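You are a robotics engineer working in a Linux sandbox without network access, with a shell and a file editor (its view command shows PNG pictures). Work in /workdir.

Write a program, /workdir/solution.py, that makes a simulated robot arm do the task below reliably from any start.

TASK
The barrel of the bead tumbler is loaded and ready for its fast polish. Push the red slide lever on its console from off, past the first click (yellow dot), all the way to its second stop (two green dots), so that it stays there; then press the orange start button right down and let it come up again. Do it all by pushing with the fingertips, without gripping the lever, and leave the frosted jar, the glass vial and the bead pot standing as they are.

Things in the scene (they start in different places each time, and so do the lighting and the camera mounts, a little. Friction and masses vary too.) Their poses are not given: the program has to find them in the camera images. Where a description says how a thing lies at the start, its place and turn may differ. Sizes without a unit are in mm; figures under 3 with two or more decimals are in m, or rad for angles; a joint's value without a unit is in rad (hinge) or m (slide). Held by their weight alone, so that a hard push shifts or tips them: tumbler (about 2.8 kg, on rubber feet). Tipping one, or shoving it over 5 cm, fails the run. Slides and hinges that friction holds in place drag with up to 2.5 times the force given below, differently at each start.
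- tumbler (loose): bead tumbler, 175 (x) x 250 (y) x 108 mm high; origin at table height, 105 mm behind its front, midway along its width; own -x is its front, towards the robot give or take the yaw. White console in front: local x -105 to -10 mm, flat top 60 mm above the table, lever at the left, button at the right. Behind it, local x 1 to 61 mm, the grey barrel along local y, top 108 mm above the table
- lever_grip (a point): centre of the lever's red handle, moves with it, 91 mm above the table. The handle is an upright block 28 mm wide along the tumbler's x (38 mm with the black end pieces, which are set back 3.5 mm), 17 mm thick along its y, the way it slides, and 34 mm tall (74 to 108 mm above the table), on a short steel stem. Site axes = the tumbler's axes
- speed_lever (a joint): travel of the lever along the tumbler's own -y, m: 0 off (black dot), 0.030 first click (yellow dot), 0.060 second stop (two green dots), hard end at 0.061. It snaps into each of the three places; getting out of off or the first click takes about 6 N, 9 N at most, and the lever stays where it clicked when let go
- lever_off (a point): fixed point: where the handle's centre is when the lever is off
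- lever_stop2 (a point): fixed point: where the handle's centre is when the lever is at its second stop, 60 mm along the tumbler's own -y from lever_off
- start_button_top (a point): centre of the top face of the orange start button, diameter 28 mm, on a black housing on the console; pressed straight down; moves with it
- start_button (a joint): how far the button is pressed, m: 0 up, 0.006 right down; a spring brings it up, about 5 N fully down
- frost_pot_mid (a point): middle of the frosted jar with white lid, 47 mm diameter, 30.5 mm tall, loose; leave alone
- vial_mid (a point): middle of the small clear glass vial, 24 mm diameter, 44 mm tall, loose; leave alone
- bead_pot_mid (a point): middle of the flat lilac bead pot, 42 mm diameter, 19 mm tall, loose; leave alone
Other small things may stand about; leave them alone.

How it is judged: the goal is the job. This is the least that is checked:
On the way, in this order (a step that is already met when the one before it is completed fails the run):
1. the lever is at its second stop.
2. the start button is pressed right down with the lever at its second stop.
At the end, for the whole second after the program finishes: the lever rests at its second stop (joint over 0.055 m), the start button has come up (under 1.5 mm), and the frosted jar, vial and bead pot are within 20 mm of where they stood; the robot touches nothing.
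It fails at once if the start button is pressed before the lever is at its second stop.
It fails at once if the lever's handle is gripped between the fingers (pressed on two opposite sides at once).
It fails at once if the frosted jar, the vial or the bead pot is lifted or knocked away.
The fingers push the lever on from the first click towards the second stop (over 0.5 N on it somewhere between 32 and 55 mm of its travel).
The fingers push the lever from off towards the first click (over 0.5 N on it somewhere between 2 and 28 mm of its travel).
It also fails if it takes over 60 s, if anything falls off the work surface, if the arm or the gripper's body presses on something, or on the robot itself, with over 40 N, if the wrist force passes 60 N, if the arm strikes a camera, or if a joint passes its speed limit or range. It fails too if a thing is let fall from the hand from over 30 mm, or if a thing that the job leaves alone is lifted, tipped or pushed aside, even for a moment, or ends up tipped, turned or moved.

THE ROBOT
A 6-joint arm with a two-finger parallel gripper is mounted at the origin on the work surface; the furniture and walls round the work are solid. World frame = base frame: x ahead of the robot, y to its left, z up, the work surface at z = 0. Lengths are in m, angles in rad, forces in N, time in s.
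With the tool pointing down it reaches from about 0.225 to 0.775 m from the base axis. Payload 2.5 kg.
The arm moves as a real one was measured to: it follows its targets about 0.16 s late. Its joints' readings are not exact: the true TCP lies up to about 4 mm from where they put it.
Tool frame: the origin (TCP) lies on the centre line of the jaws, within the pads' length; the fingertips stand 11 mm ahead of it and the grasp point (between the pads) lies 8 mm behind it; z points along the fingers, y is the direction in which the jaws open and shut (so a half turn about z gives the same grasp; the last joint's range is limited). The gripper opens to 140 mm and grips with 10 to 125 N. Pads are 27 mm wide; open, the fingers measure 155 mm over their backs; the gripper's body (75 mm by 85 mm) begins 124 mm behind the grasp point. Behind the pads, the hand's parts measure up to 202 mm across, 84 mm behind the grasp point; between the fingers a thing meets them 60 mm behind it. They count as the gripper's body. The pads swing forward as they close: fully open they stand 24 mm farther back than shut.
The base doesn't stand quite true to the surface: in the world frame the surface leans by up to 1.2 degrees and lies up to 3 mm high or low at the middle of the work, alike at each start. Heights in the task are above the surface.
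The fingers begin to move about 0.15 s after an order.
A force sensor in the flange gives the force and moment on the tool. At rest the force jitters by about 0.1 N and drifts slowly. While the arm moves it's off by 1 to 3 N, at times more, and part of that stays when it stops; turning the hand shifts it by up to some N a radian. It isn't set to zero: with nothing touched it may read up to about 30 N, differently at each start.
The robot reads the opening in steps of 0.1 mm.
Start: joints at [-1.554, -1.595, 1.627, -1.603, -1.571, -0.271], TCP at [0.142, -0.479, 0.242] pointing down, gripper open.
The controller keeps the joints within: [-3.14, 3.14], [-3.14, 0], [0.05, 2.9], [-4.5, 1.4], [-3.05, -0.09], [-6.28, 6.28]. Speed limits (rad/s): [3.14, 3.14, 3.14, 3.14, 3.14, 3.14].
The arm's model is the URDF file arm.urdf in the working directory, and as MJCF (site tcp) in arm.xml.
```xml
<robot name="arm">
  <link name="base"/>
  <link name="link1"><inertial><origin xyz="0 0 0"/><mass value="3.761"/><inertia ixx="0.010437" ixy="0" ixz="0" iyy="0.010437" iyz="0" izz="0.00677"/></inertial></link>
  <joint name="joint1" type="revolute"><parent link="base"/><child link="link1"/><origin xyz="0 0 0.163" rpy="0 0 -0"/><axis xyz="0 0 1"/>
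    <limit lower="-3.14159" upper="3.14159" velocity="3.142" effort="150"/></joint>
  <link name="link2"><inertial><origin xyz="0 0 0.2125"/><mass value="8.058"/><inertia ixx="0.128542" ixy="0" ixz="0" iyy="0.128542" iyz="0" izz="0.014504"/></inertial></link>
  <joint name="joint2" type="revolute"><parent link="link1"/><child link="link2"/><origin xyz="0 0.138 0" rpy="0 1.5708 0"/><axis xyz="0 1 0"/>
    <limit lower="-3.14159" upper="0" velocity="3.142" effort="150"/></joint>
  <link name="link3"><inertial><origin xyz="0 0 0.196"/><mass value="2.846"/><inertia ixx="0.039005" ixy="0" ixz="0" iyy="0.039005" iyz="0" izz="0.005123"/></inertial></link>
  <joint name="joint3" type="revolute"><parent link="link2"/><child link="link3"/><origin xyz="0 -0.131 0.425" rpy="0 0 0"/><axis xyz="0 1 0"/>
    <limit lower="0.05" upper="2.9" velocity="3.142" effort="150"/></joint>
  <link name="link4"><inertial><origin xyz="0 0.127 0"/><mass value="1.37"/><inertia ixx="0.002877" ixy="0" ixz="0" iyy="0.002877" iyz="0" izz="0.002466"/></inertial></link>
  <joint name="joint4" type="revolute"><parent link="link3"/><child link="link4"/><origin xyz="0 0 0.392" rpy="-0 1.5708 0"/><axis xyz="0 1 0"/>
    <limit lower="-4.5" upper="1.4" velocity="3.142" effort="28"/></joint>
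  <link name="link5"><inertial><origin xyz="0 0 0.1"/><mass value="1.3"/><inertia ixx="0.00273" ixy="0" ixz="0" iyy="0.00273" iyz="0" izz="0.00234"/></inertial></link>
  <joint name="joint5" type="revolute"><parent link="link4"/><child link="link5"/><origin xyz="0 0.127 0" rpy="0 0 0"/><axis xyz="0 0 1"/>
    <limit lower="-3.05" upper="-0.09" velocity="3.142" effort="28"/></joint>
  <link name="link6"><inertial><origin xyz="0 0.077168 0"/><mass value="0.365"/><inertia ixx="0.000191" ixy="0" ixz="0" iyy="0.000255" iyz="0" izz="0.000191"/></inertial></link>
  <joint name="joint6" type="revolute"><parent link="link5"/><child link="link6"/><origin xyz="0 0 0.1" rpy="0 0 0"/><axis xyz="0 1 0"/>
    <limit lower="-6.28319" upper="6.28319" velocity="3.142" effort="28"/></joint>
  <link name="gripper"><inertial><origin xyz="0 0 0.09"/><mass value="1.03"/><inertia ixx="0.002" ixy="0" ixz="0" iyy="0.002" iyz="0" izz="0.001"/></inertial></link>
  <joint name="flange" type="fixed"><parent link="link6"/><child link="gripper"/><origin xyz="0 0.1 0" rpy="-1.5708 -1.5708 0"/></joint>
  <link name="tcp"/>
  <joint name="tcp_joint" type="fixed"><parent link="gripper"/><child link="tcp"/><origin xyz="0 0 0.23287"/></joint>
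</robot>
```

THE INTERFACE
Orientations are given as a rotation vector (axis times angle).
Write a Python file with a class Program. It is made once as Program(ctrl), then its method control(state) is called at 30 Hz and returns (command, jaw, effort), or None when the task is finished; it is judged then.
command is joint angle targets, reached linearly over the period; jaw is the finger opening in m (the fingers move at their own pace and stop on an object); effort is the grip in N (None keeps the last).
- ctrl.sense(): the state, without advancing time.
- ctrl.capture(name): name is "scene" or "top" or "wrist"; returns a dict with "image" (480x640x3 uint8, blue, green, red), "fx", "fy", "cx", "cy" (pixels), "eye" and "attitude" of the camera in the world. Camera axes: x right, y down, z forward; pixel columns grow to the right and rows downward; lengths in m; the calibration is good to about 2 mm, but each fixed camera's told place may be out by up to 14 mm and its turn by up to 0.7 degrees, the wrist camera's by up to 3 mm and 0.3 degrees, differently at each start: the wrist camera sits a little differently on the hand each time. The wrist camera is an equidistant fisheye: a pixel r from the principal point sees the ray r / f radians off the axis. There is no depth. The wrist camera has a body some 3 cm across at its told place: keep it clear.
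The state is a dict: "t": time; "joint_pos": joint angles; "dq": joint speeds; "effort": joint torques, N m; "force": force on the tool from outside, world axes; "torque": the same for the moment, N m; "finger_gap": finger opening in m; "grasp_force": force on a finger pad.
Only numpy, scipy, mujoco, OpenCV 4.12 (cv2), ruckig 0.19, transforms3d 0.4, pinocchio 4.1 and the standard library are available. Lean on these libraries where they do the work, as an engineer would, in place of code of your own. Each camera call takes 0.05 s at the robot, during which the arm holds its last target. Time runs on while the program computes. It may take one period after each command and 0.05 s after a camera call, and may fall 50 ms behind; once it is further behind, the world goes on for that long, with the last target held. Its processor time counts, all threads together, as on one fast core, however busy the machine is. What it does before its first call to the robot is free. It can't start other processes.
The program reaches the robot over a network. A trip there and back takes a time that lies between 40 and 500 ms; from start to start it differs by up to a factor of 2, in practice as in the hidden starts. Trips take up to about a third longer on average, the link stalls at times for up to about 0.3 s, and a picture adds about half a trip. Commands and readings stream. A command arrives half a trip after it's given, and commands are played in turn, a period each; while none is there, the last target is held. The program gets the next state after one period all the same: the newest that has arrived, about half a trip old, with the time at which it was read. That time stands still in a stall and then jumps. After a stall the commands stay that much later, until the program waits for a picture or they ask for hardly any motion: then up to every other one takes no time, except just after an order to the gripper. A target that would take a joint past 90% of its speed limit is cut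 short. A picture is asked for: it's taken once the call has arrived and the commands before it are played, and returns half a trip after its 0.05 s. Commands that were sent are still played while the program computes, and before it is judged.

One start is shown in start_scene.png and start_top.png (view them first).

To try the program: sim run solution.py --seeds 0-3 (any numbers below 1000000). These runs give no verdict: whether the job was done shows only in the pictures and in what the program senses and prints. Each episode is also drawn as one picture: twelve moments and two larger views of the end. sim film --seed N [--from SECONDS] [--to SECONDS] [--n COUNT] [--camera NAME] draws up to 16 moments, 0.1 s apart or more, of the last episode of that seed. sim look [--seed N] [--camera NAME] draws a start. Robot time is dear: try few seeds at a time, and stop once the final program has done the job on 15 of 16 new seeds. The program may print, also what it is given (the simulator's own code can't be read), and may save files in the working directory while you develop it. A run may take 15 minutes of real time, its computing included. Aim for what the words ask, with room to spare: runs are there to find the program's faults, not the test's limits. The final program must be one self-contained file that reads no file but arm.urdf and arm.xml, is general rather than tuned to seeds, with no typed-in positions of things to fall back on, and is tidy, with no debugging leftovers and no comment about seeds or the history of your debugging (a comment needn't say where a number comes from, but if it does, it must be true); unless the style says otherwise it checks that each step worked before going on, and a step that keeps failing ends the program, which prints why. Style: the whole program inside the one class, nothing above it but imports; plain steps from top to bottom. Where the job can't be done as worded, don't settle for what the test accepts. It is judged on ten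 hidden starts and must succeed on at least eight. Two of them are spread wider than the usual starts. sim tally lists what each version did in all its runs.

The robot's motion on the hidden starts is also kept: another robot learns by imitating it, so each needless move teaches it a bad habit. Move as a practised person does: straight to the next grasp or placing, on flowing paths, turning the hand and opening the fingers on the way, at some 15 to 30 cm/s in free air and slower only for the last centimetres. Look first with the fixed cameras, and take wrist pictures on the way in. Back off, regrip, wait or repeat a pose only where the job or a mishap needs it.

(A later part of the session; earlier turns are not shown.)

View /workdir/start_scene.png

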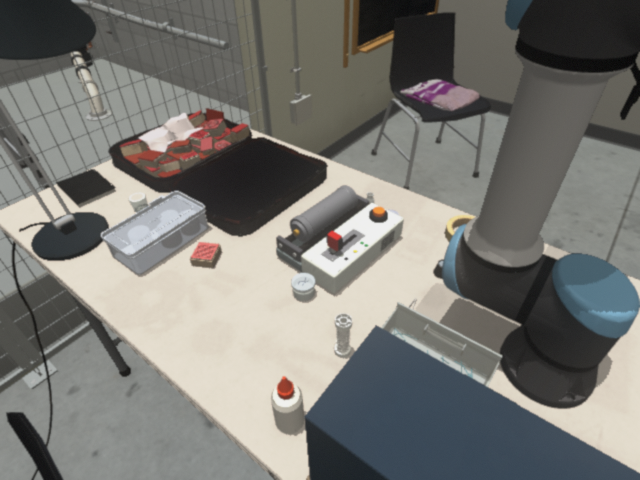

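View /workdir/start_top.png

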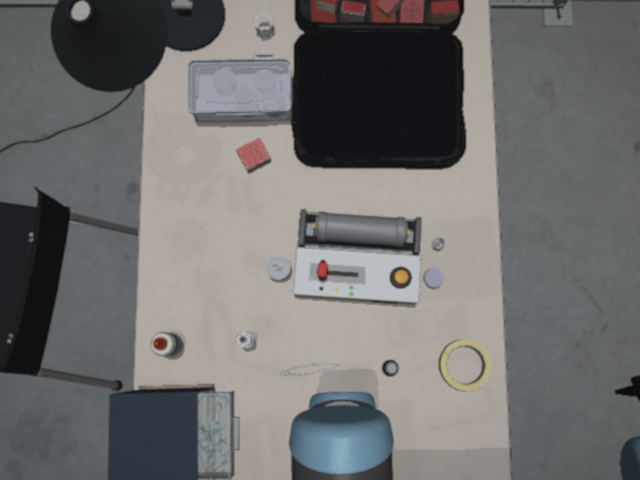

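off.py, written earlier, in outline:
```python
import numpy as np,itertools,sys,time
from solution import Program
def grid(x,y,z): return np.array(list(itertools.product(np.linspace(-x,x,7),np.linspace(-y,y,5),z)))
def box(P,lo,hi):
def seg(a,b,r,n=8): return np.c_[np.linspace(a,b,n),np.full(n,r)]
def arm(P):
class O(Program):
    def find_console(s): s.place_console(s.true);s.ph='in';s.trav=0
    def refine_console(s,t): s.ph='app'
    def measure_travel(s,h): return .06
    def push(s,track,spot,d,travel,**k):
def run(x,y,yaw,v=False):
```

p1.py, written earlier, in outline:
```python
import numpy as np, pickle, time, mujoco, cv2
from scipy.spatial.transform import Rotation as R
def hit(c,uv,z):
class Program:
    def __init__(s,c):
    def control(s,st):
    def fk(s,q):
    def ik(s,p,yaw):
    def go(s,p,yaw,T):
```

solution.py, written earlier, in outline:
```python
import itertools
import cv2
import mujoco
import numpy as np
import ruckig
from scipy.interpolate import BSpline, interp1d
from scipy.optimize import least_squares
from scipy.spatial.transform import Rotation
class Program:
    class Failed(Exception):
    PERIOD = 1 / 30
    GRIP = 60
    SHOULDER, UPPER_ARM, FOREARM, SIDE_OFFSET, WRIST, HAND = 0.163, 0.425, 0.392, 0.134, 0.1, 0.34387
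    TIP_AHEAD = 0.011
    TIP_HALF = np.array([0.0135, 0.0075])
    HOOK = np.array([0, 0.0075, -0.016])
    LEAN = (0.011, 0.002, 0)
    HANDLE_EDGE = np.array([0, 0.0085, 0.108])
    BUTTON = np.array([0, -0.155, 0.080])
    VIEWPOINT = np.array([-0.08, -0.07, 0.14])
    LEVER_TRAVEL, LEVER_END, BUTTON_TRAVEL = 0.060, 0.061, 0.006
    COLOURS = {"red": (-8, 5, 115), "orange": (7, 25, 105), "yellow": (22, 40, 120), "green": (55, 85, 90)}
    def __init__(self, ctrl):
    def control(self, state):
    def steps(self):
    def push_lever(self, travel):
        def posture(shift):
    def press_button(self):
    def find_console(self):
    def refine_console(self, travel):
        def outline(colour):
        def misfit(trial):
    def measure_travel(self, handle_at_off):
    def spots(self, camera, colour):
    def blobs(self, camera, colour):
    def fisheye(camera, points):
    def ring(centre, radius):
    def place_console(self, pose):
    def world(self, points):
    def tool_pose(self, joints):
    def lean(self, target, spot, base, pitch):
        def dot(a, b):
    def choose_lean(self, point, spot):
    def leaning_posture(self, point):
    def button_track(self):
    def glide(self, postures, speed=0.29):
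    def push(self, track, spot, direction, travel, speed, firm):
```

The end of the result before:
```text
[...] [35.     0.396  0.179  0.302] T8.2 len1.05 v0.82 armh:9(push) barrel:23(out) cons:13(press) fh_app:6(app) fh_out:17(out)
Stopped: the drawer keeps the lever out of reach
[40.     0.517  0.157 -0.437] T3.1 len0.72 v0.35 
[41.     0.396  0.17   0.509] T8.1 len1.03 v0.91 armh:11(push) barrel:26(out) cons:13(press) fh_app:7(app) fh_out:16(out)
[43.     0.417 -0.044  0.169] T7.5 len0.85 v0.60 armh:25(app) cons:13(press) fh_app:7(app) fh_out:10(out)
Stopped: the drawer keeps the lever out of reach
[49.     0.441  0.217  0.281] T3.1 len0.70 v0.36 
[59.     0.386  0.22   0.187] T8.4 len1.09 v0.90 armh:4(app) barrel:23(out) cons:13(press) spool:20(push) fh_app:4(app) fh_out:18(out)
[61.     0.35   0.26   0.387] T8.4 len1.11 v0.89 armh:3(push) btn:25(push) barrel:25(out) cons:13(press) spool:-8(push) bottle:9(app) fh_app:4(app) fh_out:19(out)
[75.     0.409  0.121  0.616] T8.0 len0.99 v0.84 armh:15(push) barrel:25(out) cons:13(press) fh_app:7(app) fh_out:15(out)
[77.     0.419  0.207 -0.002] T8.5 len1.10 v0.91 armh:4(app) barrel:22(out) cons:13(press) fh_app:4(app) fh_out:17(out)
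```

```bash
cd /workdir; cat > fl.py <<'E'
import numpy as np,pickle,glob,cv2,sys,os
from solution import Program
P=Program(None);rows=[]
def load(f):
    f=open(f,'rb');L=[]
    try:
        while 1:L.append(pickle.load(f))
    except Exception: return L
if __name__=='__main__':
  for f in sorted(glob.glob('d/r_*.log'),key=os.path.getmtime)[-int(sys.argv[1]):]:
    L=load(f);ims=[]
    for i,j,q0,spot,d in L[-1][2][:3]:
        im=np.full((330,640,3),255,np.uint8);j=j or len(L)
        def pl(q): p,A=P.tool_pose(q);return (p+A@spot)@d*1000
        S=L[i:j+22];s=np.array([pl(l[0]['joint_pos']) for l in S])-pl(q0);F=np.array([l[0]['force'] for l in S]);F-=np.median(F[9:13],0)
        k=7 if abs(d[2])<.5 else 25
        for x in range(-10,80,10 if k==7 else 2): cv2.line(im,(int((x+13)*k),0),(int((x+13)*k),330),(220,)*3);cv2.putText(im,str(x),(int((x+13)*k),325),0,.4,0)
        for y in range(-5,35,5): cv2.line(im,(0,270-y*9),(640,270-y*9),(220,)*3);cv2.putText(im,str(y),(0,270-y*9),0,.4,0)
        for v,c in((F@L[-1][4][:,0],(0,170,0)),(F[:,2],(255,0,0)),(-F@d,(0,0,255))):
            pts=np.int32(np.c_[(s+13)*k,270-9*v]);cv2.polylines(im,[pts],False,c)
        for p in pts: cv2.circle(im,tuple(map(int,p)),1,c)
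        cv2.putText(im,f,(30,15),0,.5,0);ims.append(im)
    rows.append(np.hstack(ims+[np.zeros((330,640,3),np.uint8)]*(3-len(ims))))
  cv2.imwrite('m.png',np.vstack(rows))
E
cat solution.py devtail.py > dev.py; sim run dev.py --seeds 0,6; python3 fl.py 2
```

View /workdir/m.png

```text
seed 0: ran (15.01 s)
  peaks (forces smoothed over 0.04 s; joint_speed as a share of its limit): {'wrist_N': 15.84, 'joint_speed': 0.21}
  printed:
    key 433_64
    origin [4.239e-01 6.780e-02 1.000e-04] yaw -0.034
    push (np.float64(0.06289462980133992), True) t 4.3833 8.2583
    travel 0.0611
    push (np.float64(0.005812545838458074), True) t 9.6083 12.15
    Done: the lever is at its second stop and start has been pressed.
seed 6: ran (15.52 s)
  peaks (forces smoothed over 0.04 s; joint_speed as a share of its limit): {'wrist_N': 14.37, 'joint_speed': 0.28}
  printed:
    key 458_135
    origin [0.4578 0.1414 0.0021] yaw 0.067
    push (np.float64(0.06265813699145026), True) t 4.85 8.6167
    travel 0.0614
    push (np.float64(0.007597639800215909), True) t 9.9833 12.7833
    Done: the lever is at its second stop and start has been pressed.
seed 0 drawn, picture: /workdir/pics/film_11_0.png
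seed 6 drawn, picture: /workdir/pics/film_11_6.png
2 run
```

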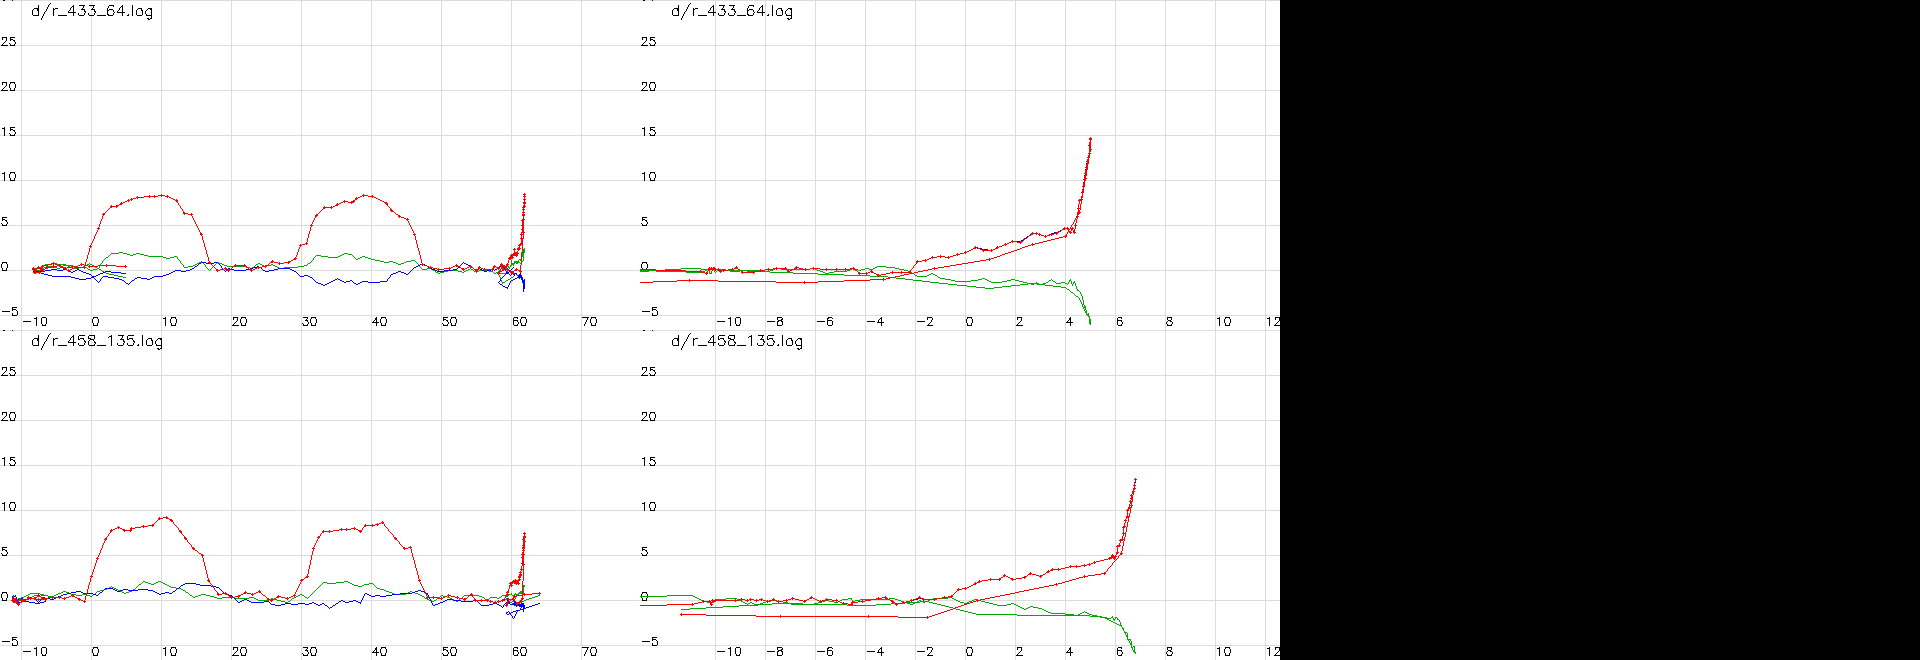

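```bash
cd /workdir; cat > bb.py <<'E'
from off import *
from scipy.optimize import least_squares
from scipy.spatial.transform import Rotation as R
import pickle,glob
D0=pickle.load(open(sorted(glob.glob('d/p0*'))[1],'rb'))
def pj(c,X):
    v=R.from_rotvec(c['attitude']).inv().apply(X-c['eye']);return v[:,:2]/v[:,2:]*c['fx']+[c['cx'],c['cy']]
a=np.linspace(0,6.283,720)
def res(x):
    C=x[:3]+x[3]*np.c_[np.cos(a),np.sin(a),0*a]
    return np.r_[[np.linalg.norm(pj(D0['top'],C)-np.array(p)/3,axis=1).min() for p in[(385,295),(555,120),(520,225),(250,225)]],[np.linalg.norm(pj(D0['scene'],C)-(np.array(p)-[960,0])/3,axis=1).min() for p in[(1168,95),(1110,160),(965,194)]]]
r=least_squares(res,[.7,.33,.45,.09],diff_step=1e-3);print('shade',r.x,r.fun)
r=least_squares(lambda x:np.r_[pj(D0['top'],x[None])[0]-(np.array([345,97])/5+[100,330]),0],[.3,.33,.13]);print(r.x)
D=np.load('d/dist.npy');P=O(None)
for s in (5,12,13,15,19,32,47,65):
  P.place_console([*D[s][1:3],.002,D[s][3]])
  for el in (.01,.04,.08):
    q=np.array([-2.6,-np.pi+el,.06,.4,-1.9,0]);out=[]
    for tr in(-.01,.03,.062):
        T=P.world([.003,.016-tr,.098])
        def f(x): q[[0,3,4]]=x;return P.tool_pose(q)[0]-T
        r=least_squares(f,q[[0,3,4]]);p,A=P.tool_pose(q);L=arm(P);al=np.vstack(list(L.values()));loc=(al[:,:3]-P.origin)@P.axes
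        c={k:(box(al[:,:3],lo,hi)-al[:,3]).min() for k,(lo,hi) in OB.items()}
        c['handle']=(box(loc+[0,tr,0],[-.019,-.0085,0],[.019,.0085,.108])-al[:,3]).min();c['barrel']=(box(loc,[.048,-.195,0],[.128,.058,.108])-al[:,3]).min();c['btn']=(box(loc,[-.02,-.175,0],[.02,-.135,.08])-al[:,3]).min()
        print(s,el,tr,'err%.1f'%(1000*np.linalg.norm(r.fun)),q[[0,3,4]],A[:,2]@P.axes,{k:int(v*1000) for k,v in c.items() if v<.03})
E
python3 bb.py
```

```text
shade [0.721 0.322 0.478 0.075] [ 4.894  1.493  7.817  4.659 21.665  5.219 14.599]
[0.304 0.345 0.133]
5 0.01 -0.01 err0.0 [-2.683  0.631 -2.262] [-0.864  0.049 -0.502] {'lamp': -20, 'barrel': 0, 'btn': 26}
5 0.01 0.03 err0.0 [-2.667  0.572 -2.127] [-0.852 -0.108 -0.512] {'lamp': -33, 'handle': 10, 'barrel': 0, 'btn': 26}
5 0.01 0.062 err0.0 [-2.629  0.531 -1.989] [-0.809 -0.277 -0.518] {'spool': 28, 'lamp': -32, 'handle': 3, 'barrel': 0, 'btn': 26}
5 0.04 -0.01 err0.0 [-2.667  0.675 -2.229] [-0.829  0.032 -0.558] {'lamp': -33, 'barrel': 12}
5 0.04 0.03 err0.0 [-2.645  0.611 -2.089] [-0.811 -0.134 -0.57 ] {'lamp': -37, 'handle': 22, 'barrel': 12}
5 0.04 0.062 err0.0 [-2.594  0.565 -1.935] [-0.749 -0.324 -0.577] {'lamp': -21, 'handle': 16, 'barrel': 12}
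5 0.08 -0.01 err0.0 [-2.639  0.727 -2.173] [-0.774  0.    -0.633] {'shade': 25, 'lamp': -35, 'barrel': 29}
5 0.08 0.03 err0.0 [-2.606  0.658 -2.021] [-0.74  -0.184 -0.647] {'shade': 19, 'lamp': -24, 'barrel': 29}
5 0.08 0.062 err0.0 [-2.506  0.601 -1.801] [-0.604 -0.453 -0.656] {'bottle': 24, 'shade': 15, 'lamp': 10, 'barrel': 28}
12 0.01 -0.01 err0.0 [-2.674  0.597 -2.193] [-0.841  0.189 -0.507] {'lamp': -27, 'handle': 20, 'barrel': 9, 'btn': 26}
12 0.01 0.03 err0.0 [-2.681  0.557 -2.084] [-0.854  0.082 -0.514] {'lamp': -22, 'handle': 7, 'barrel': 8, 'btn': 26}
12 0.01 0.062 err0.0 [-2.674  0.529 -1.982] [-0.854 -0.029 -0.519] {'lamp': -27, 'handle': 2, 'barrel': 9, 'btn': 26}
12 0.04 -0.01 err0.0 [-2.656  0.639 -2.158] [-0.81   0.16  -0.564] {'lamp': -40, 'handle': 29, 'barrel': 21}
12 0.04 0.03 err0.0 [-2.657  0.595 -2.043] [-0.819  0.04  -0.573] {'lamp': -40, 'handle': 20, 'barrel': 21}
12 0.04 0.062 err0.0 [-2.638  0.563 -1.926] [-0.81  -0.095 -0.578] {'lamp': -34, 'handle': 17, 'barrel': 20}
12 0.08 -0.01 err0.0 [-2.623  0.689 -2.098] [-0.761  0.107 -0.64 ] {'shade': 21, 'lamp': -30}
12 0.08 0.03 err0.0 [-2.611  0.64  -1.968] [-0.759 -0.04  -0.65 ] {'shade': 18, 'lamp': -26}
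12 0.08 0.062 err0.0 [-2.536  0.596 -1.772] [-0.697 -0.288 -0.657] {'shade': 14, 'lamp': 0}
13 0.01 -0.01 err0.0 [-2.76   0.641 -2.281] [-0.807  0.313 -0.501] {'lamp': -15, 'barrel': 12, 'btn': 28}
13 0.01 0.03 err0.0 [-2.78   0.597 -2.188] [-0.828  0.233 -0.509] {'lamp': -15, 'handle': 20, 'barrel': 10, 'btn': 28}
13 0.01 0.062 err0.0 [-2.792  0.567 -2.109] [-0.842  0.163 -0.515] {'lamp': -14, 'handle': 10, 'barrel': 10, 'btn': 29}
13 0.04 -0.01 err0.0 [-2.744  0.686 -2.248] [-0.779  0.288 -0.557] {'lamp': -15, 'barrel': 28}
13 0.04 0.03 err0.0 [-2.761  0.638 -2.153] [-0.799  0.202 -0.567] {'lamp': -14, 'handle': 29, 'barrel': 27}
13 0.04 0.062 err0.0 [-2.769  0.606 -2.07 ] [-0.81   0.123 -0.573] {'lamp': -13, 'handle': 22, 'barrel': 26}
13 0.08 -0.01 err0.0 [-2.717  0.739 -2.193] [-0.737  0.244 -0.631] {'lamp': -13}
13 0.08 0.03 err0.0 [-2.728  0.687 -2.092] [-0.753  0.145 -0.642] {'lamp': -13}
13 0.08 0.062 err0.0 [-2.727  0.651 -2.   ] [-0.759  0.047 -0.65 ] {'lamp': -13}
15 0.01 -0.01 err0.0 [-2.662  0.626 -2.254] [-0.852  0.149 -0.502] {'lamp': -38, 'barrel': 5, 'btn': 26}
15 0.01 0.03 err0.0 [-2.659  0.575 -2.134] [-0.859  0.021 -0.512] {'lamp': -39, 'handle': 12, 'barrel': 5, 'btn': 26}
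15 0.01 0.062 err0.0 [-2.643  0.539 -2.021] [-0.849 -0.11  -0.517] {'lamp': -36, 'handle': 4, 'barrel': 4, 'btn': 26}
15 0.04 -0.01 err0.0 [-2.645  0.67  -2.22 ] [-0.819  0.128 -0.559] {'lamp': -38, 'barrel': 16}
15 0.04 0.03 err0.0 [-2.638  0.614 -2.097] [-0.822 -0.009 -0.57 ] {'lamp': -35, 'handle': 23, 'barrel': 16}
15 0.04 0.062 err0.0 [-2.613  0.575 -1.972] [-0.802 -0.158 -0.576] {'lamp': -27, 'handle': 17, 'barrel': 15}
15 0.08 -0.01 err0.0 [-2.617  0.722 -2.164] [-0.769  0.088 -0.633] {'shade': 24, 'lamp': -29}
15 0.08 0.03 err0.0 [-2.6    0.662 -2.03 ] [-0.76  -0.067 -0.646] {'shade': 19, 'lamp': -23}
15 0.08 0.062 err0.0 [-2.548  0.615 -1.872] [-0.709 -0.264 -0.654] {'shade': 16, 'lamp': -5}
19 0.01 -0.01 err0.0 [-2.628  0.611 -2.222] [-0.802  0.32  -0.505] {'spool': 28, 'lamp': -33, 'handle': 27, 'barrel': 12, 'btn': 29}
19 0.01 0.03 err0.0 [-2.654  0.576 -2.138] [-0.82   0.256 -0.511] {'lamp': -39, 'handle': 13, 'barrel': 11, 'btn': 29}
19 0.01 0.062 err0.0 [-2.672  0.553 -2.069] [-0.833  0.201 -0.516] {'lamp': -29, 'handle': 7, 'barrel': 10, 'btn': 29}
19 0.04 -0.01 err0.0 [-2.611  0.653 -2.188] [-0.775  0.29  -0.561] {'lamp': -28, 'barrel': 28}
19 0.04 0.03 err0.0 [-2.633  0.616 -2.101] [-0.793  0.217 -0.569] {'lamp': -34, 'handle': 24, 'barrel': 27}
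19 0.04 0.062 err0.0 [-2.647  0.591 -2.026] [-0.804  0.152 -0.574] {'lamp': -37, 'handle': 19, 'barrel': 26}
19 0.08 -0.01 err0.0 [-2.581  0.704 -2.131] [-0.734  0.235 -0.637] {'shade': 23, 'lamp': -17}
19 0.08 0.03 err0.0 [-2.595  0.663 -2.035] [-0.75   0.146 -0.646] {'shade': 19, 'lamp': -21}
19 0.08 0.062 err0.0 [-2.598  0.634 -1.947] [-0.756  0.056 -0.652] {'shade': 17, 'lamp': -21}
32 0.01 -0.01 err0.0 [-2.842  0.68  -2.345] [-0.837  0.235 -0.494] {'lamp': -14, 'barrel': 8, 'btn': 26}
32 0.01 0.03 err0.0 [-2.848  0.618 -2.235] [-0.854  0.123 -0.506] {'lamp': -14, 'handle': 28, 'barrel': 8, 'btn': 26}
32 0.01 0.062 err0.0 [-2.844  0.577 -2.137] [-0.858  0.017 -0.514] {'lamp': -15, 'handle': 12, 'barrel': 8, 'btn': 26}
32 0.04 -0.01 err0.0 [-2.827  0.727 -2.312] [-0.806  0.219 -0.549] {'lamp': -13, 'barrel': 24}
32 0.04 0.03 err0.0 [-2.831  0.661 -2.201] [-0.82   0.1   -0.563] {'lamp': -13, 'barrel': 24}
32 0.04 0.062 err0.0 [-2.824  0.617 -2.1  ] [-0.82  -0.013 -0.572] {'lamp': -13, 'handle': 24, 'barrel': 24}
32 0.08 -0.01 err0.0 [-2.803  0.783 -2.259] [-0.76   0.188 -0.622] {'lamp': -12}
32 0.08 0.03 err0.0 [-2.801  0.713 -2.144] [-0.768  0.059 -0.638] {'lamp': -12}
32 0.08 0.062 err0.0 [-2.786  0.664 -2.034] [-0.759 -0.069 -0.648] {'lamp': -10}
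47 0.01 -0.01 err0.0 [-2.613  0.557 -2.087] [-0.801  0.31  -0.513] {'spool': 26, 'lamp': -27, 'handle': 7, 'barrel': 11, 'btn': 29}
47 0.01 0.03 err0.0 [-2.653  0.539 -2.026] [-0.808  0.283 -0.516] {'lamp': -39, 'handle': 3, 'barrel': 10}
47 0.01 0.062 err0.0 [-2.689  0.529 -1.983] [-0.811  0.27  -0.519] {'lamp': -15, 'handle': 3, 'barrel': 9}
47 0.04 -0.01 err0.0 [-2.589  0.594 -2.046] [-0.778  0.261 -0.571] {'lamp': -20, 'handle': 18, 'barrel': 27}
47 0.04 0.03 err0.0 [-2.624  0.575 -1.978] [-0.788  0.221 -0.575] {'lamp': -30, 'handle': 17, 'barrel': 25}
47 0.04 0.062 err0.0 [-2.654  0.564 -1.928] [-0.792  0.194 -0.578] {'lamp': -39, 'handle': 18, 'barrel': 25}
47 0.08 -0.01 err0.0 [-2.544  0.639 -1.972] [-0.743  0.169 -0.648] {'shade': 18, 'lamp': -4}
47 0.08 0.03 err0.0 [-2.562  0.616 -1.881] [-0.752  0.09  -0.653] {'shade': 16, 'lamp': -9}
47 0.08 0.062 err0.0 [-2.555  0.597 -1.779] [-0.754 -0.019 -0.657] {'shade': 14, 'lamp': -7}
65 0.01 -0.01 err0.0 [-2.772  0.636 -2.271] [-0.842  0.197 -0.502] {'lamp': -15, 'barrel': 8, 'btn': 26}
65 0.01 0.03 err0.0 [-2.776  0.584 -2.159] [-0.856  0.082 -0.511] {'lamp': -15, 'handle': 15, 'barrel': 8, 'btn': 26}
65 0.01 0.062 err0.0 [-2.769  0.55  -2.056] [-0.855 -0.031 -0.517] {'lamp': -15, 'handle': 5, 'barrel': 8, 'btn': 26}
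65 0.04 -0.01 err0.0 [-2.756  0.68  -2.238] [-0.811  0.175 -0.558] {'lamp': -14, 'barrel': 21}
65 0.04 0.03 err0.0 [-2.757  0.625 -2.123] [-0.821  0.052 -0.569] {'lamp': -14, 'handle': 26, 'barrel': 21}
65 0.04 0.062 err0.0 [-2.743  0.586 -2.013] [-0.814 -0.073 -0.576] {'lamp': -15, 'handle': 18, 'barrel': 20}
65 0.08 -0.01 err0.0 [-2.729  0.733 -2.183] [-0.763  0.136 -0.632] {'lamp': -13}
65 0.08 0.03 err0.0 [-2.721  0.673 -2.059] [-0.764 -0.002 -0.645] {'lamp': -14}
65 0.08 0.062 err0.0 [-2.691  0.629 -1.929] [-0.74  -0.16  -0.653] {'shade': 28, 'lamp': -13}
```

```bash
cd /workdir; cat > p6.py <<'E'
import numpy as np, pickle
class Program:
    def __init__(s,c): s.c=c; s.g=s.run()
    def control(s,st): s.st=st; return next(s.g,None)
    def run(s):
        s.q=s.st['joint_pos'].copy();P=[]
        for q,T in [([-1.0,-1.5,1.7,-2.6,-.4,0],2),([-.75,-1.9,1.9,-3.0,-.6,0],1.2),([-.9,-.9,.9,-3,-.15,0],1.6)]:
            q0=s.q.copy();n=int(T*30)
            for i in range(1,n+6):
                u=min(1,i/n);u=u*u*(3-2*u);s.q=q0+u*(np.array(q)-q0);yield s.q.copy(),0.,40
            P.append(s.c.capture('wrist'))
        pickle.dump(P,open('d/p6.pkl','wb'))
E
sim run p6.py --seeds 0; python3 -c "
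import pickle,cv2,numpy as np
cv2.imwrite('m.png',np.hstack([p['image'] for p in pickle.load(open('d/p6.pkl','rb'))]))"
```

View /workdir/m.png

```text
seed 0: ran (7.62 s)
  peaks (forces smoothed over 0.04 s; joint_speed as a share of its limit): {'wrist_N': 1.22, 'joint_speed': 0.29}
seed 0 drawn, picture: /workdir/pics/film_12_0.png
1 run
```

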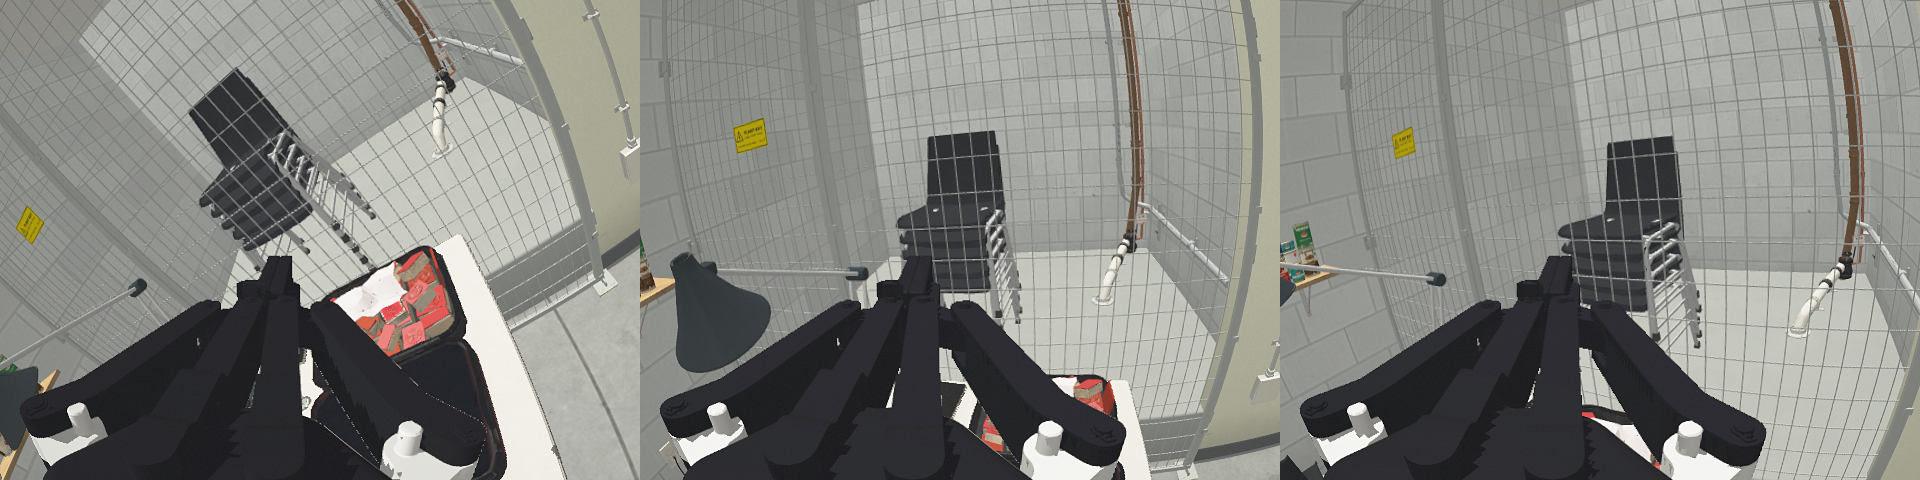

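```bash
cd /workdir; cat > lamp.py <<'E'
import numpy as np,pickle,glob,cv2
from scipy.spatial.transform import Rotation as R
from scipy.optimize import least_squares
np.set_printoptions(precision=3,suppress=True)
D0=pickle.load(open(sorted(glob.glob('d/p0*'))[1],'rb'));W=pickle.load(open('d/p6.pkl','rb'))
def pj(c,X):
    v=R.from_rotvec(c['attitude']).inv().apply(np.atleast_2d(X)-c['eye']);r=np.hypot(v[:,:1],v[:,1:2])
    return v[:,:2]*(1/v[:,2:] if c['fx']>400 else np.arctan2(r,v[:,2:])/r)*c['fx']+[c['cx'],c['cy']]
def tri(*o):
    r=least_squares(lambda x:np.concatenate([pj(c,x)[0]-p for c,p in o]),[.8,.3,.4]);return r.x,r.fun
print('elbow',*tri((W[0],(137,288)),(W[1],(220,273)),(W[2],(157,279))))
print('top',*tri((W[1],(43,258)),(D0['top'],(100,18))))
print('base',*tri((D0['scene'],(46,231)),(D0['top'],(199,12))))
a=np.linspace(0,6.283,2000)
O=[(D0['top'],np.array([(385,295),(555,120),(520,225),(250,225)])/3),(D0['scene'],(np.array([(1168,95),(1110,160),(965,194)])-[960,0])/3),(W[1],np.array([(676,356),(705,372),(745,352),(770,308)])-[640,0])]
def circ(x): return x[:3]+R.from_rotvec([x[4],x[5],0]).apply(x[3]*np.c_[np.cos(a),np.sin(a),0*a])
def res(x): return np.array([cv2.pointPolygonTest(np.float32(pj(c,circ(x))),tuple(map(float,p)),True) for c,ps in O for p in ps])
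r=least_squares(res,[.76,.36,.45,.09,.1,.1],diff_step=1e-3);print(r.x,r.fun,circ(r.x).min(0),circ(r.x).max(0))
print('box corner',*tri((D0['top'],np.array([912,207])/3),(D0['scene'],np.array([1448-960,586])/3)),*tri((D0['top'],np.array([913,353])/3),(D0['scene'],np.array([1534-960,628])/3)))
print('case corner',*tri((D0['top'],np.array([318,166])),(D0['scene'],np.array([1650-960,685])/3)))
E
python3 lamp.py
```

```text
elbow [1.101 0.315 0.433] [ 1.287 -1.048 -0.422  0.158 -1.195 -0.063]
top [0.69  0.322 0.631] [ 3.463 -2.112 -1.792  3.213]
base [1.024 0.322 0.037] [-2.781 -0.026  2.495  1.528]
[0.727 0.331 0.497 0.092 0.183 0.277] [ -1.01    6.625   6.067   9.078 -12.178  -5.688  -9.245  -7.519 -12.222
   9.886 -11.55 ] [0.638 0.24  0.467] [0.815 0.422 0.527]
box corner [0.882 0.094 0.056] [ 2.57   2.294 -3.864 -0.183] [0.774 0.094 0.061] [ 2.19   2.164 -3.385 -0.193]
case corner [0.681 0.067 0.027] [ 1.838  2.094 -3.067 -0.216]
```

```bash
cd /workdir; cat >> lamp.py <<'E'
print(*tri((W[1],(83,335)),(D0['top'],(128,41))))
from scipy.optimize import minimize
r=minimize(lambda x:(res(x)**2).sum(),[.74,.32,.48,.085,0,-.3],method='Powell');print(r.x,res(r.x),circ(r.x).min(0),circ(r.x).max(0))
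E
python3 lamp.py | tail -3
sed -i "s/'shade':([^)]*)/'shade':([.64,.23,.45],[.83,.42,.64])/; s/'lamp':([^)]*)/'lamp':([.98,.28,0],[1.15,.36,.5]),'lamparm':([.7,.3,.44],[1.1,.34,.63])/" off.py
cat > bb.py <<'E'
from off import *
from scipy.optimize import least_squares
D=np.load('d/dist.npy');P=O(None)
for s in (5,12,13,19,32,47):
  P.place_console([*D[s][1:3],.002,D[s][3]])
  for j5,j6 in ((-1.9,0),(-1.75,0),(-1.57,0),(-1.4,0)):
    q=np.array([-2.6,-3.05,.06,.6,j5,j6]);out=[]
    for tr in(-.01,.062):
        T=P.world([.003,.016-tr,.098])
        def f(x): q[[0,1,3]]=x;return P.tool_pose(q)[0]-T
        r=least_squares(f,q[[0,1,3]]);p,A=P.tool_pose(q);L=arm(P)
        h=np.r_[np.c_[HND@A.T+p,np.zeros(len(HND))],[np.r_[p+A@[.073,.021,-.223],.02]]]
        al=np.vstack(list(L.values())+[h]);loc=(al[:,:3]-P.origin)@P.axes
        c={k:(box(al[:,:3],lo,hi)-al[:,3]).min() for k,(lo,hi) in OB.items()}
        c['handle']=(box(loc+[0,tr,0],[-.019,-.0085,0],[.019,.0085,.108])-al[:,3])[:-len(h)].min();c['barrel']=(box(loc,[.048,-.195,0],[.128,.058,.108])-al[:,3]).min()
        Y=np.r_[L[2],L[3]];c['self']=(np.linalg.norm(h[:,None,:3]-Y[None,:,:3],axis=2)-h[:,3:]-Y[:,3]).min()
        print(s,j5,tr,q[[0,1,3]],A[:,2]@P.axes,A[:,1]@P.axes,{k:int(v*1000) for k,v in c.items() if v<.04})
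E
python3 bb.py
```

```text
[0.718 0.328 0.508] [ 4.86  -3.656 -2.64   4.992]
[ 0.706  0.315  0.536  0.077  0.096 -0.472] [ 5.266  0.916  6.389  2.107 -6.392 -0.254 -0.779 -5.537 -1.224  0.919
 -0.809] [0.637 0.238 0.5  ] [0.774 0.392 0.571]
5 -1.9 -0.01 [-2.489 -2.953  0.828] [-0.518 -0.189 -0.834] [-0.687  0.673  0.274] {'shade': 0, 'lamparm': 9, 'barrel': 20, 'self': -7}
5 -1.9 0.062 [-2.572 -3.087  0.58 ] [-0.711 -0.356 -0.606] [-0.568  0.799  0.196] {'handle': 24, 'barrel': 6, 'self': -37}
5 -1.75 -0.01 [-2.398 -2.931  0.83 ] [-0.373 -0.306 -0.876] [-0.813  0.563  0.149] {'drawer': 38, 'shade': -10, 'barrel': 26, 'self': 13}
5 -1.75 0.062 [-2.471 -3.056  0.601] [-0.55  -0.504 -0.666] [-0.741  0.662  0.111] {'bottle': 16, 'handle': 37, 'barrel': 11, 'self': -15}
5 -1.57 -0.01 [-2.286 -2.938  0.795] [-0.19  -0.458 -0.868] [-0.917  0.398 -0.009] {'drawer': 6, 'shade': 38, 'barrel': 31, 'self': 38}
5 -1.57 0.062 [-2.346 -3.082  0.552] [-0.351 -0.705 -0.617] [-0.892  0.452 -0.01 ] {'spool': 33, 'bottle': -11, 'drawer': 26, 'handle': 23, 'barrel': 13, 'self': 18}
5 -1.4 -0.01 [-2.176 -2.985  0.719] [-0.006 -0.616 -0.788] [-0.97   0.194 -0.144] {'bottle': 29, 'drawer': -30, 'barrel': 35}
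5 -1.4 0.062 [-2.223 -3.234  0.352] [-0.157 -0.941 -0.301] [-0.981  0.183 -0.06 ] {'spool': -24, 'bottle': -67, 'drawer': 0, 'handle': -36, 'barrel': 0, 'self': 18}
12 -1.9 -0.01 [-2.508 -2.983  0.762] [-0.611 -0.087 -0.787] [-0.455  0.852  0.258] {'shade': 16, 'lamparm': 12, 'barrel': 17, 'self': -18}
12 -1.9 0.062 [-2.621 -3.091  0.574] [-0.79  -0.126 -0.599] [-0.296  0.935  0.194] {'handle': 23, 'barrel': 6, 'self': -37}
12 -1.75 -0.01 [-2.415 -2.96   0.768] [-0.498 -0.247 -0.831] [-0.618  0.773  0.141] {'shade': 0, 'lamparm': 39, 'barrel': 22, 'self': 2}
12 -1.75 0.062 [-2.521 -3.06   0.596] [-0.681 -0.317 -0.66 ] [-0.505  0.856  0.109] {'bottle': 29, 'handle': 36, 'barrel': 11, 'self': -15}
12 -1.57 -0.01 [-2.299 -2.97   0.731] [-0.358 -0.453 -0.816] [-0.776  0.631 -0.009] {'bottle': 35, 'drawer': 9, 'shade': 36, 'barrel': 24, 'self': 30}
12 -1.57 0.062 [-2.395 -3.086  0.546] [-0.552 -0.569 -0.609] [-0.712  0.702 -0.01 ] {'spool': 38, 'bottle': -8, 'handle': 20, 'barrel': 9, 'self': 17}
12 -1.4 -0.01 [-2.186 -3.029  0.642] [-0.22  -0.669 -0.71 ] [-0.893  0.432 -0.131] {'bottle': 10, 'drawer': -25, 'barrel': 23}
12 -1.4 0.062 [-2.271 -3.25   0.331] [-0.441 -0.857 -0.266] [-0.881  0.471 -0.055] {'spool': -28, 'bottle': -72, 'drawer': 16, 'table': 30, 'handle': -34, 'barrel': -5, 'self': 19}
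13 -1.9 -0.01 [-2.558 -2.945  0.846] [-0.533 -0.024 -0.846] [-0.479  0.833  0.278] {'shade': -4, 'lamparm': 0, 'barrel': 21, 'self': -6}
13 -1.9 0.062 [-2.666 -3.024  0.686] [-0.69  -0.065 -0.721] [-0.332  0.914  0.235] {'barrel': 13, 'self': -32}
13 -1.75 -0.01 [-2.469 -2.924  0.847] [-0.427 -0.175 -0.887] [-0.626  0.765  0.151] {'shade': -20, 'lamparm': 15, 'barrel': 26, 'self': 16}
13 -1.75 0.062 [-2.57  -2.999  0.697] [-0.59  -0.245 -0.769] [-0.519  0.845  0.129] {'shade': 23, 'lamparm': 15, 'barrel': 17, 'self': -7}
13 -1.57 -0.01 [-2.357 -2.93   0.813] [-0.295 -0.369 -0.881] [-0.769  0.639 -0.01 ] {'drawer': 27, 'shade': 2, 'barrel': 29}
13 -1.57 0.062 [-2.449 -3.014  0.656] [-0.468 -0.478 -0.743] [-0.706  0.708 -0.01 ] {'bottle': 27, 'shade': 32, 'lamparm': 39, 'barrel': 18, 'self': 23}
13 -1.4 -0.01 [-2.248 -2.974  0.74 ] [-0.165 -0.568 -0.806] [-0.874  0.463 -0.148] {'bottle': 34, 'drawer': -6, 'barrel': 29}
13 -1.4 0.062 [-2.332 -3.094  0.544] [-0.351 -0.727 -0.591] [-0.856  0.504 -0.111] {'spool': 27, 'bottle': -16, 'drawer': 22, 'handle': 23, 'barrel': 13, 'self': 39}
19 -1.9 -0.01 [-2.45 -2.97  0.79] [-0.589 -0.003 -0.808] [-0.368  0.891  0.266] {'shade': 8, 'lamparm': 23, 'barrel': 19, 'self': -12}
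19 -1.9 0.062 [-2.568 -3.045  0.65 ] [-0.73  -0.002 -0.683] [-0.211  0.952  0.223] {'barrel': 11, 'self': -37}
19 -1.75 -0.01 [-2.358 -2.947  0.794] [-0.497 -0.17  -0.851] [-0.534  0.833  0.145] {'drawer': 26, 'shade': 3, 'barrel': 23, 'self': 7}
19 -1.75 0.062 [-2.471 -3.018  0.663] [-0.649 -0.196 -0.735] [-0.412  0.903  0.123] {'bottle': 29, 'shade': 35, 'lamparm': 32, 'barrel': 15, 'self': -11}
19 -1.57 -0.01 [-2.243 -2.956  0.758] [-0.382 -0.386 -0.84 ] [-0.701  0.713 -0.009] {'drawer': -7, 'barrel': 25, 'self': 33}
19 -1.57 0.062 [-2.348 -3.037  0.62 ] [-0.553 -0.448 -0.702] [-0.622  0.783 -0.01 ] {'bottle': 8, 'drawer': 26, 'barrel': 15, 'self': 21}
19 -1.4 -0.01 [-2.131 -3.009  0.675] [-0.27  -0.61  -0.745] [-0.834  0.535 -0.136] {'bottle': 19, 'drawer': -45, 'barrel': 23}
19 -1.4 0.062 [-2.229 -3.131  0.49 ] [-0.466 -0.718 -0.516] [-0.801  0.59  -0.097] {'spool': 11, 'bottle': -32, 'drawer': -9, 'handle': 7, 'barrel': 7, 'self': 29}
32 -1.9 -0.01 [-2.617 -2.92   0.909] [-0.469 -0.071 -0.88 ] [-0.651  0.702  0.29 ] {'shade': -17, 'lamparm': 27, 'barrel': 24, 'self': 0}
32 -1.9 0.062 [-2.705 -3.01   0.712] [-0.638 -0.194 -0.745] [-0.53   0.812  0.243] {'barrel': 14, 'self': -27}
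32 -1.75 -0.01 [-2.53  -2.9    0.906] [-0.341 -0.194 -0.92 ] [-0.772  0.617  0.156] {'shade': -32, 'lamparm': 1, 'barrel': 29, 'self': 19}
32 -1.75 0.062 [-2.61  -2.986  0.721] [-0.504 -0.345 -0.792] [-0.693  0.708  0.133] {'shade': 15, 'lamparm': 23, 'barrel': 19, 'self': -4}
32 -1.57 -0.01 [-2.422 -2.904  0.874] [-0.181 -0.35  -0.919] [-0.877  0.48  -0.01 ] {'shade': -19, 'barrel': 34}
32 -1.57 0.062 [-2.491 -2.999  0.681] [-0.337 -0.542 -0.77 ] [-0.842  0.539 -0.011] {'shade': 22, 'lamparm': 18, 'barrel': 21, 'self': 25}
32 -1.4 -0.01 [-2.317 -2.94   0.809] [-0.02  -0.509 -0.86 ] [-0.94   0.303 -0.157] {'drawer': 15, 'shade': 24, 'barrel': 37}
32 -1.4 0.062 [-2.374 -3.071  0.578] [-0.171 -0.753 -0.635] [-0.942  0.314 -0.119] {'spool': 39, 'bottle': -4, 'drawer': 34, 'handle': 32, 'barrel': 22}
47 -1.9 -0.01 [-2.499 -3.035  0.664] [-0.712  0.078 -0.698] [-0.118  0.967  0.228] {'bottle': 30, 'barrel': 12, 'self': -35}
47 -1.9 0.062 [-2.636 -3.09   0.575] [-0.784  0.155 -0.601] [0.046 0.98  0.194] {'handle': 24, 'barrel': 6, 'self': -37}
47 -1.75 -0.01 [-2.402 -3.009  0.676] [-0.651 -0.121 -0.749] [-0.32   0.939  0.126] {'bottle': 23, 'shade': 29, 'barrel': 16, 'self': -10}
47 -1.75 0.062 [-2.535 -3.059  0.597] [-0.748 -0.061 -0.661] [-0.177  0.978  0.109] {'bottle': 34, 'handle': 38, 'barrel': 11, 'self': -15}
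47 -1.57 -0.01 [-2.28  -3.026  0.634] [-0.582 -0.379 -0.719] [-0.538  0.843 -0.009] {'bottle': 11, 'drawer': 5, 'barrel': 16, 'self': 22}
47 -1.57 0.062 [-2.409 -3.085  0.547] [-0.714 -0.342 -0.611] [-0.425  0.905 -0.01 ] {'bottle': -6, 'handle': 22, 'barrel': 9, 'self': 17}
47 -1.4 -0.01 [-2.162 -3.114  0.512] [-0.523 -0.653 -0.548] [-0.733  0.672 -0.102] {'spool': 16, 'bottle': -25, 'drawer': -32, 'handle': 15, 'barrel': 7, 'self': 32}
47 -1.4 0.062 [-2.286 -3.247  0.335] [-0.709 -0.65  -0.273] [-0.663  0.747 -0.056] {'spool': -26, 'bottle': -76, 'drawer': 19, 'table': 33, 'handle': -29, 'barrel': -5, 'self': 19}
```

```bash
cd /workdir; sed -i 's/for q,T in \[.*\]:/for q,T in [([-.9,-1.6,2.3,-3.3,-.4,1.0],2.2),([-.9,-1.0,1.5,-3.3,-.12,1.57],1.5),([-.8,-2.1,2.0,-3.0,-.5,1.57],1.8)]:/; s/p6.pkl/p7.pkl/' p6.py; python3 -c "
import p1;P=p1.Program(None)
for q in ([-.9,-1.6,2.3,-3.3,-.4,1.0],[-.9,-1.0,1.5,-3.3,-.12,1.57],[-.8,-2.1,2.0,-3.0,-.5,1.57]):
  for j6 in (0,q[5],-q[5]): p,M=P.fk(q[:5]+[j6]);print(j6,p.round(2),(M.T@([.72,.33,.52]-p)-[.073,.02,-.212]).round(2))"
```

```text
0 [ 0.62 -0.08  0.35] [-0.07 -0.43  0.39]
1.0 [ 0.62 -0.08  0.35] [-0.42 -0.25  0.39]
-1.0 [ 0.62 -0.08  0.35] [ 0.28 -0.24  0.39]
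0 [ 0.76 -0.22  0.41] [-0.13 -0.52  0.46]
1.57 [ 0.76 -0.22  0.41] [-0.57  0.03  0.46]
-1.57 [ 0.76 -0.22  0.41] [ 0.43 -0.07  0.46]
0 [0.54 0.05 0.66] [-0.22 -0.23  0.46]
1.57 [0.54 0.05 0.66] [-0.29  0.13  0.46]
-1.57 [0.54 0.05 0.66] [ 0.14 -0.17  0.46]
```

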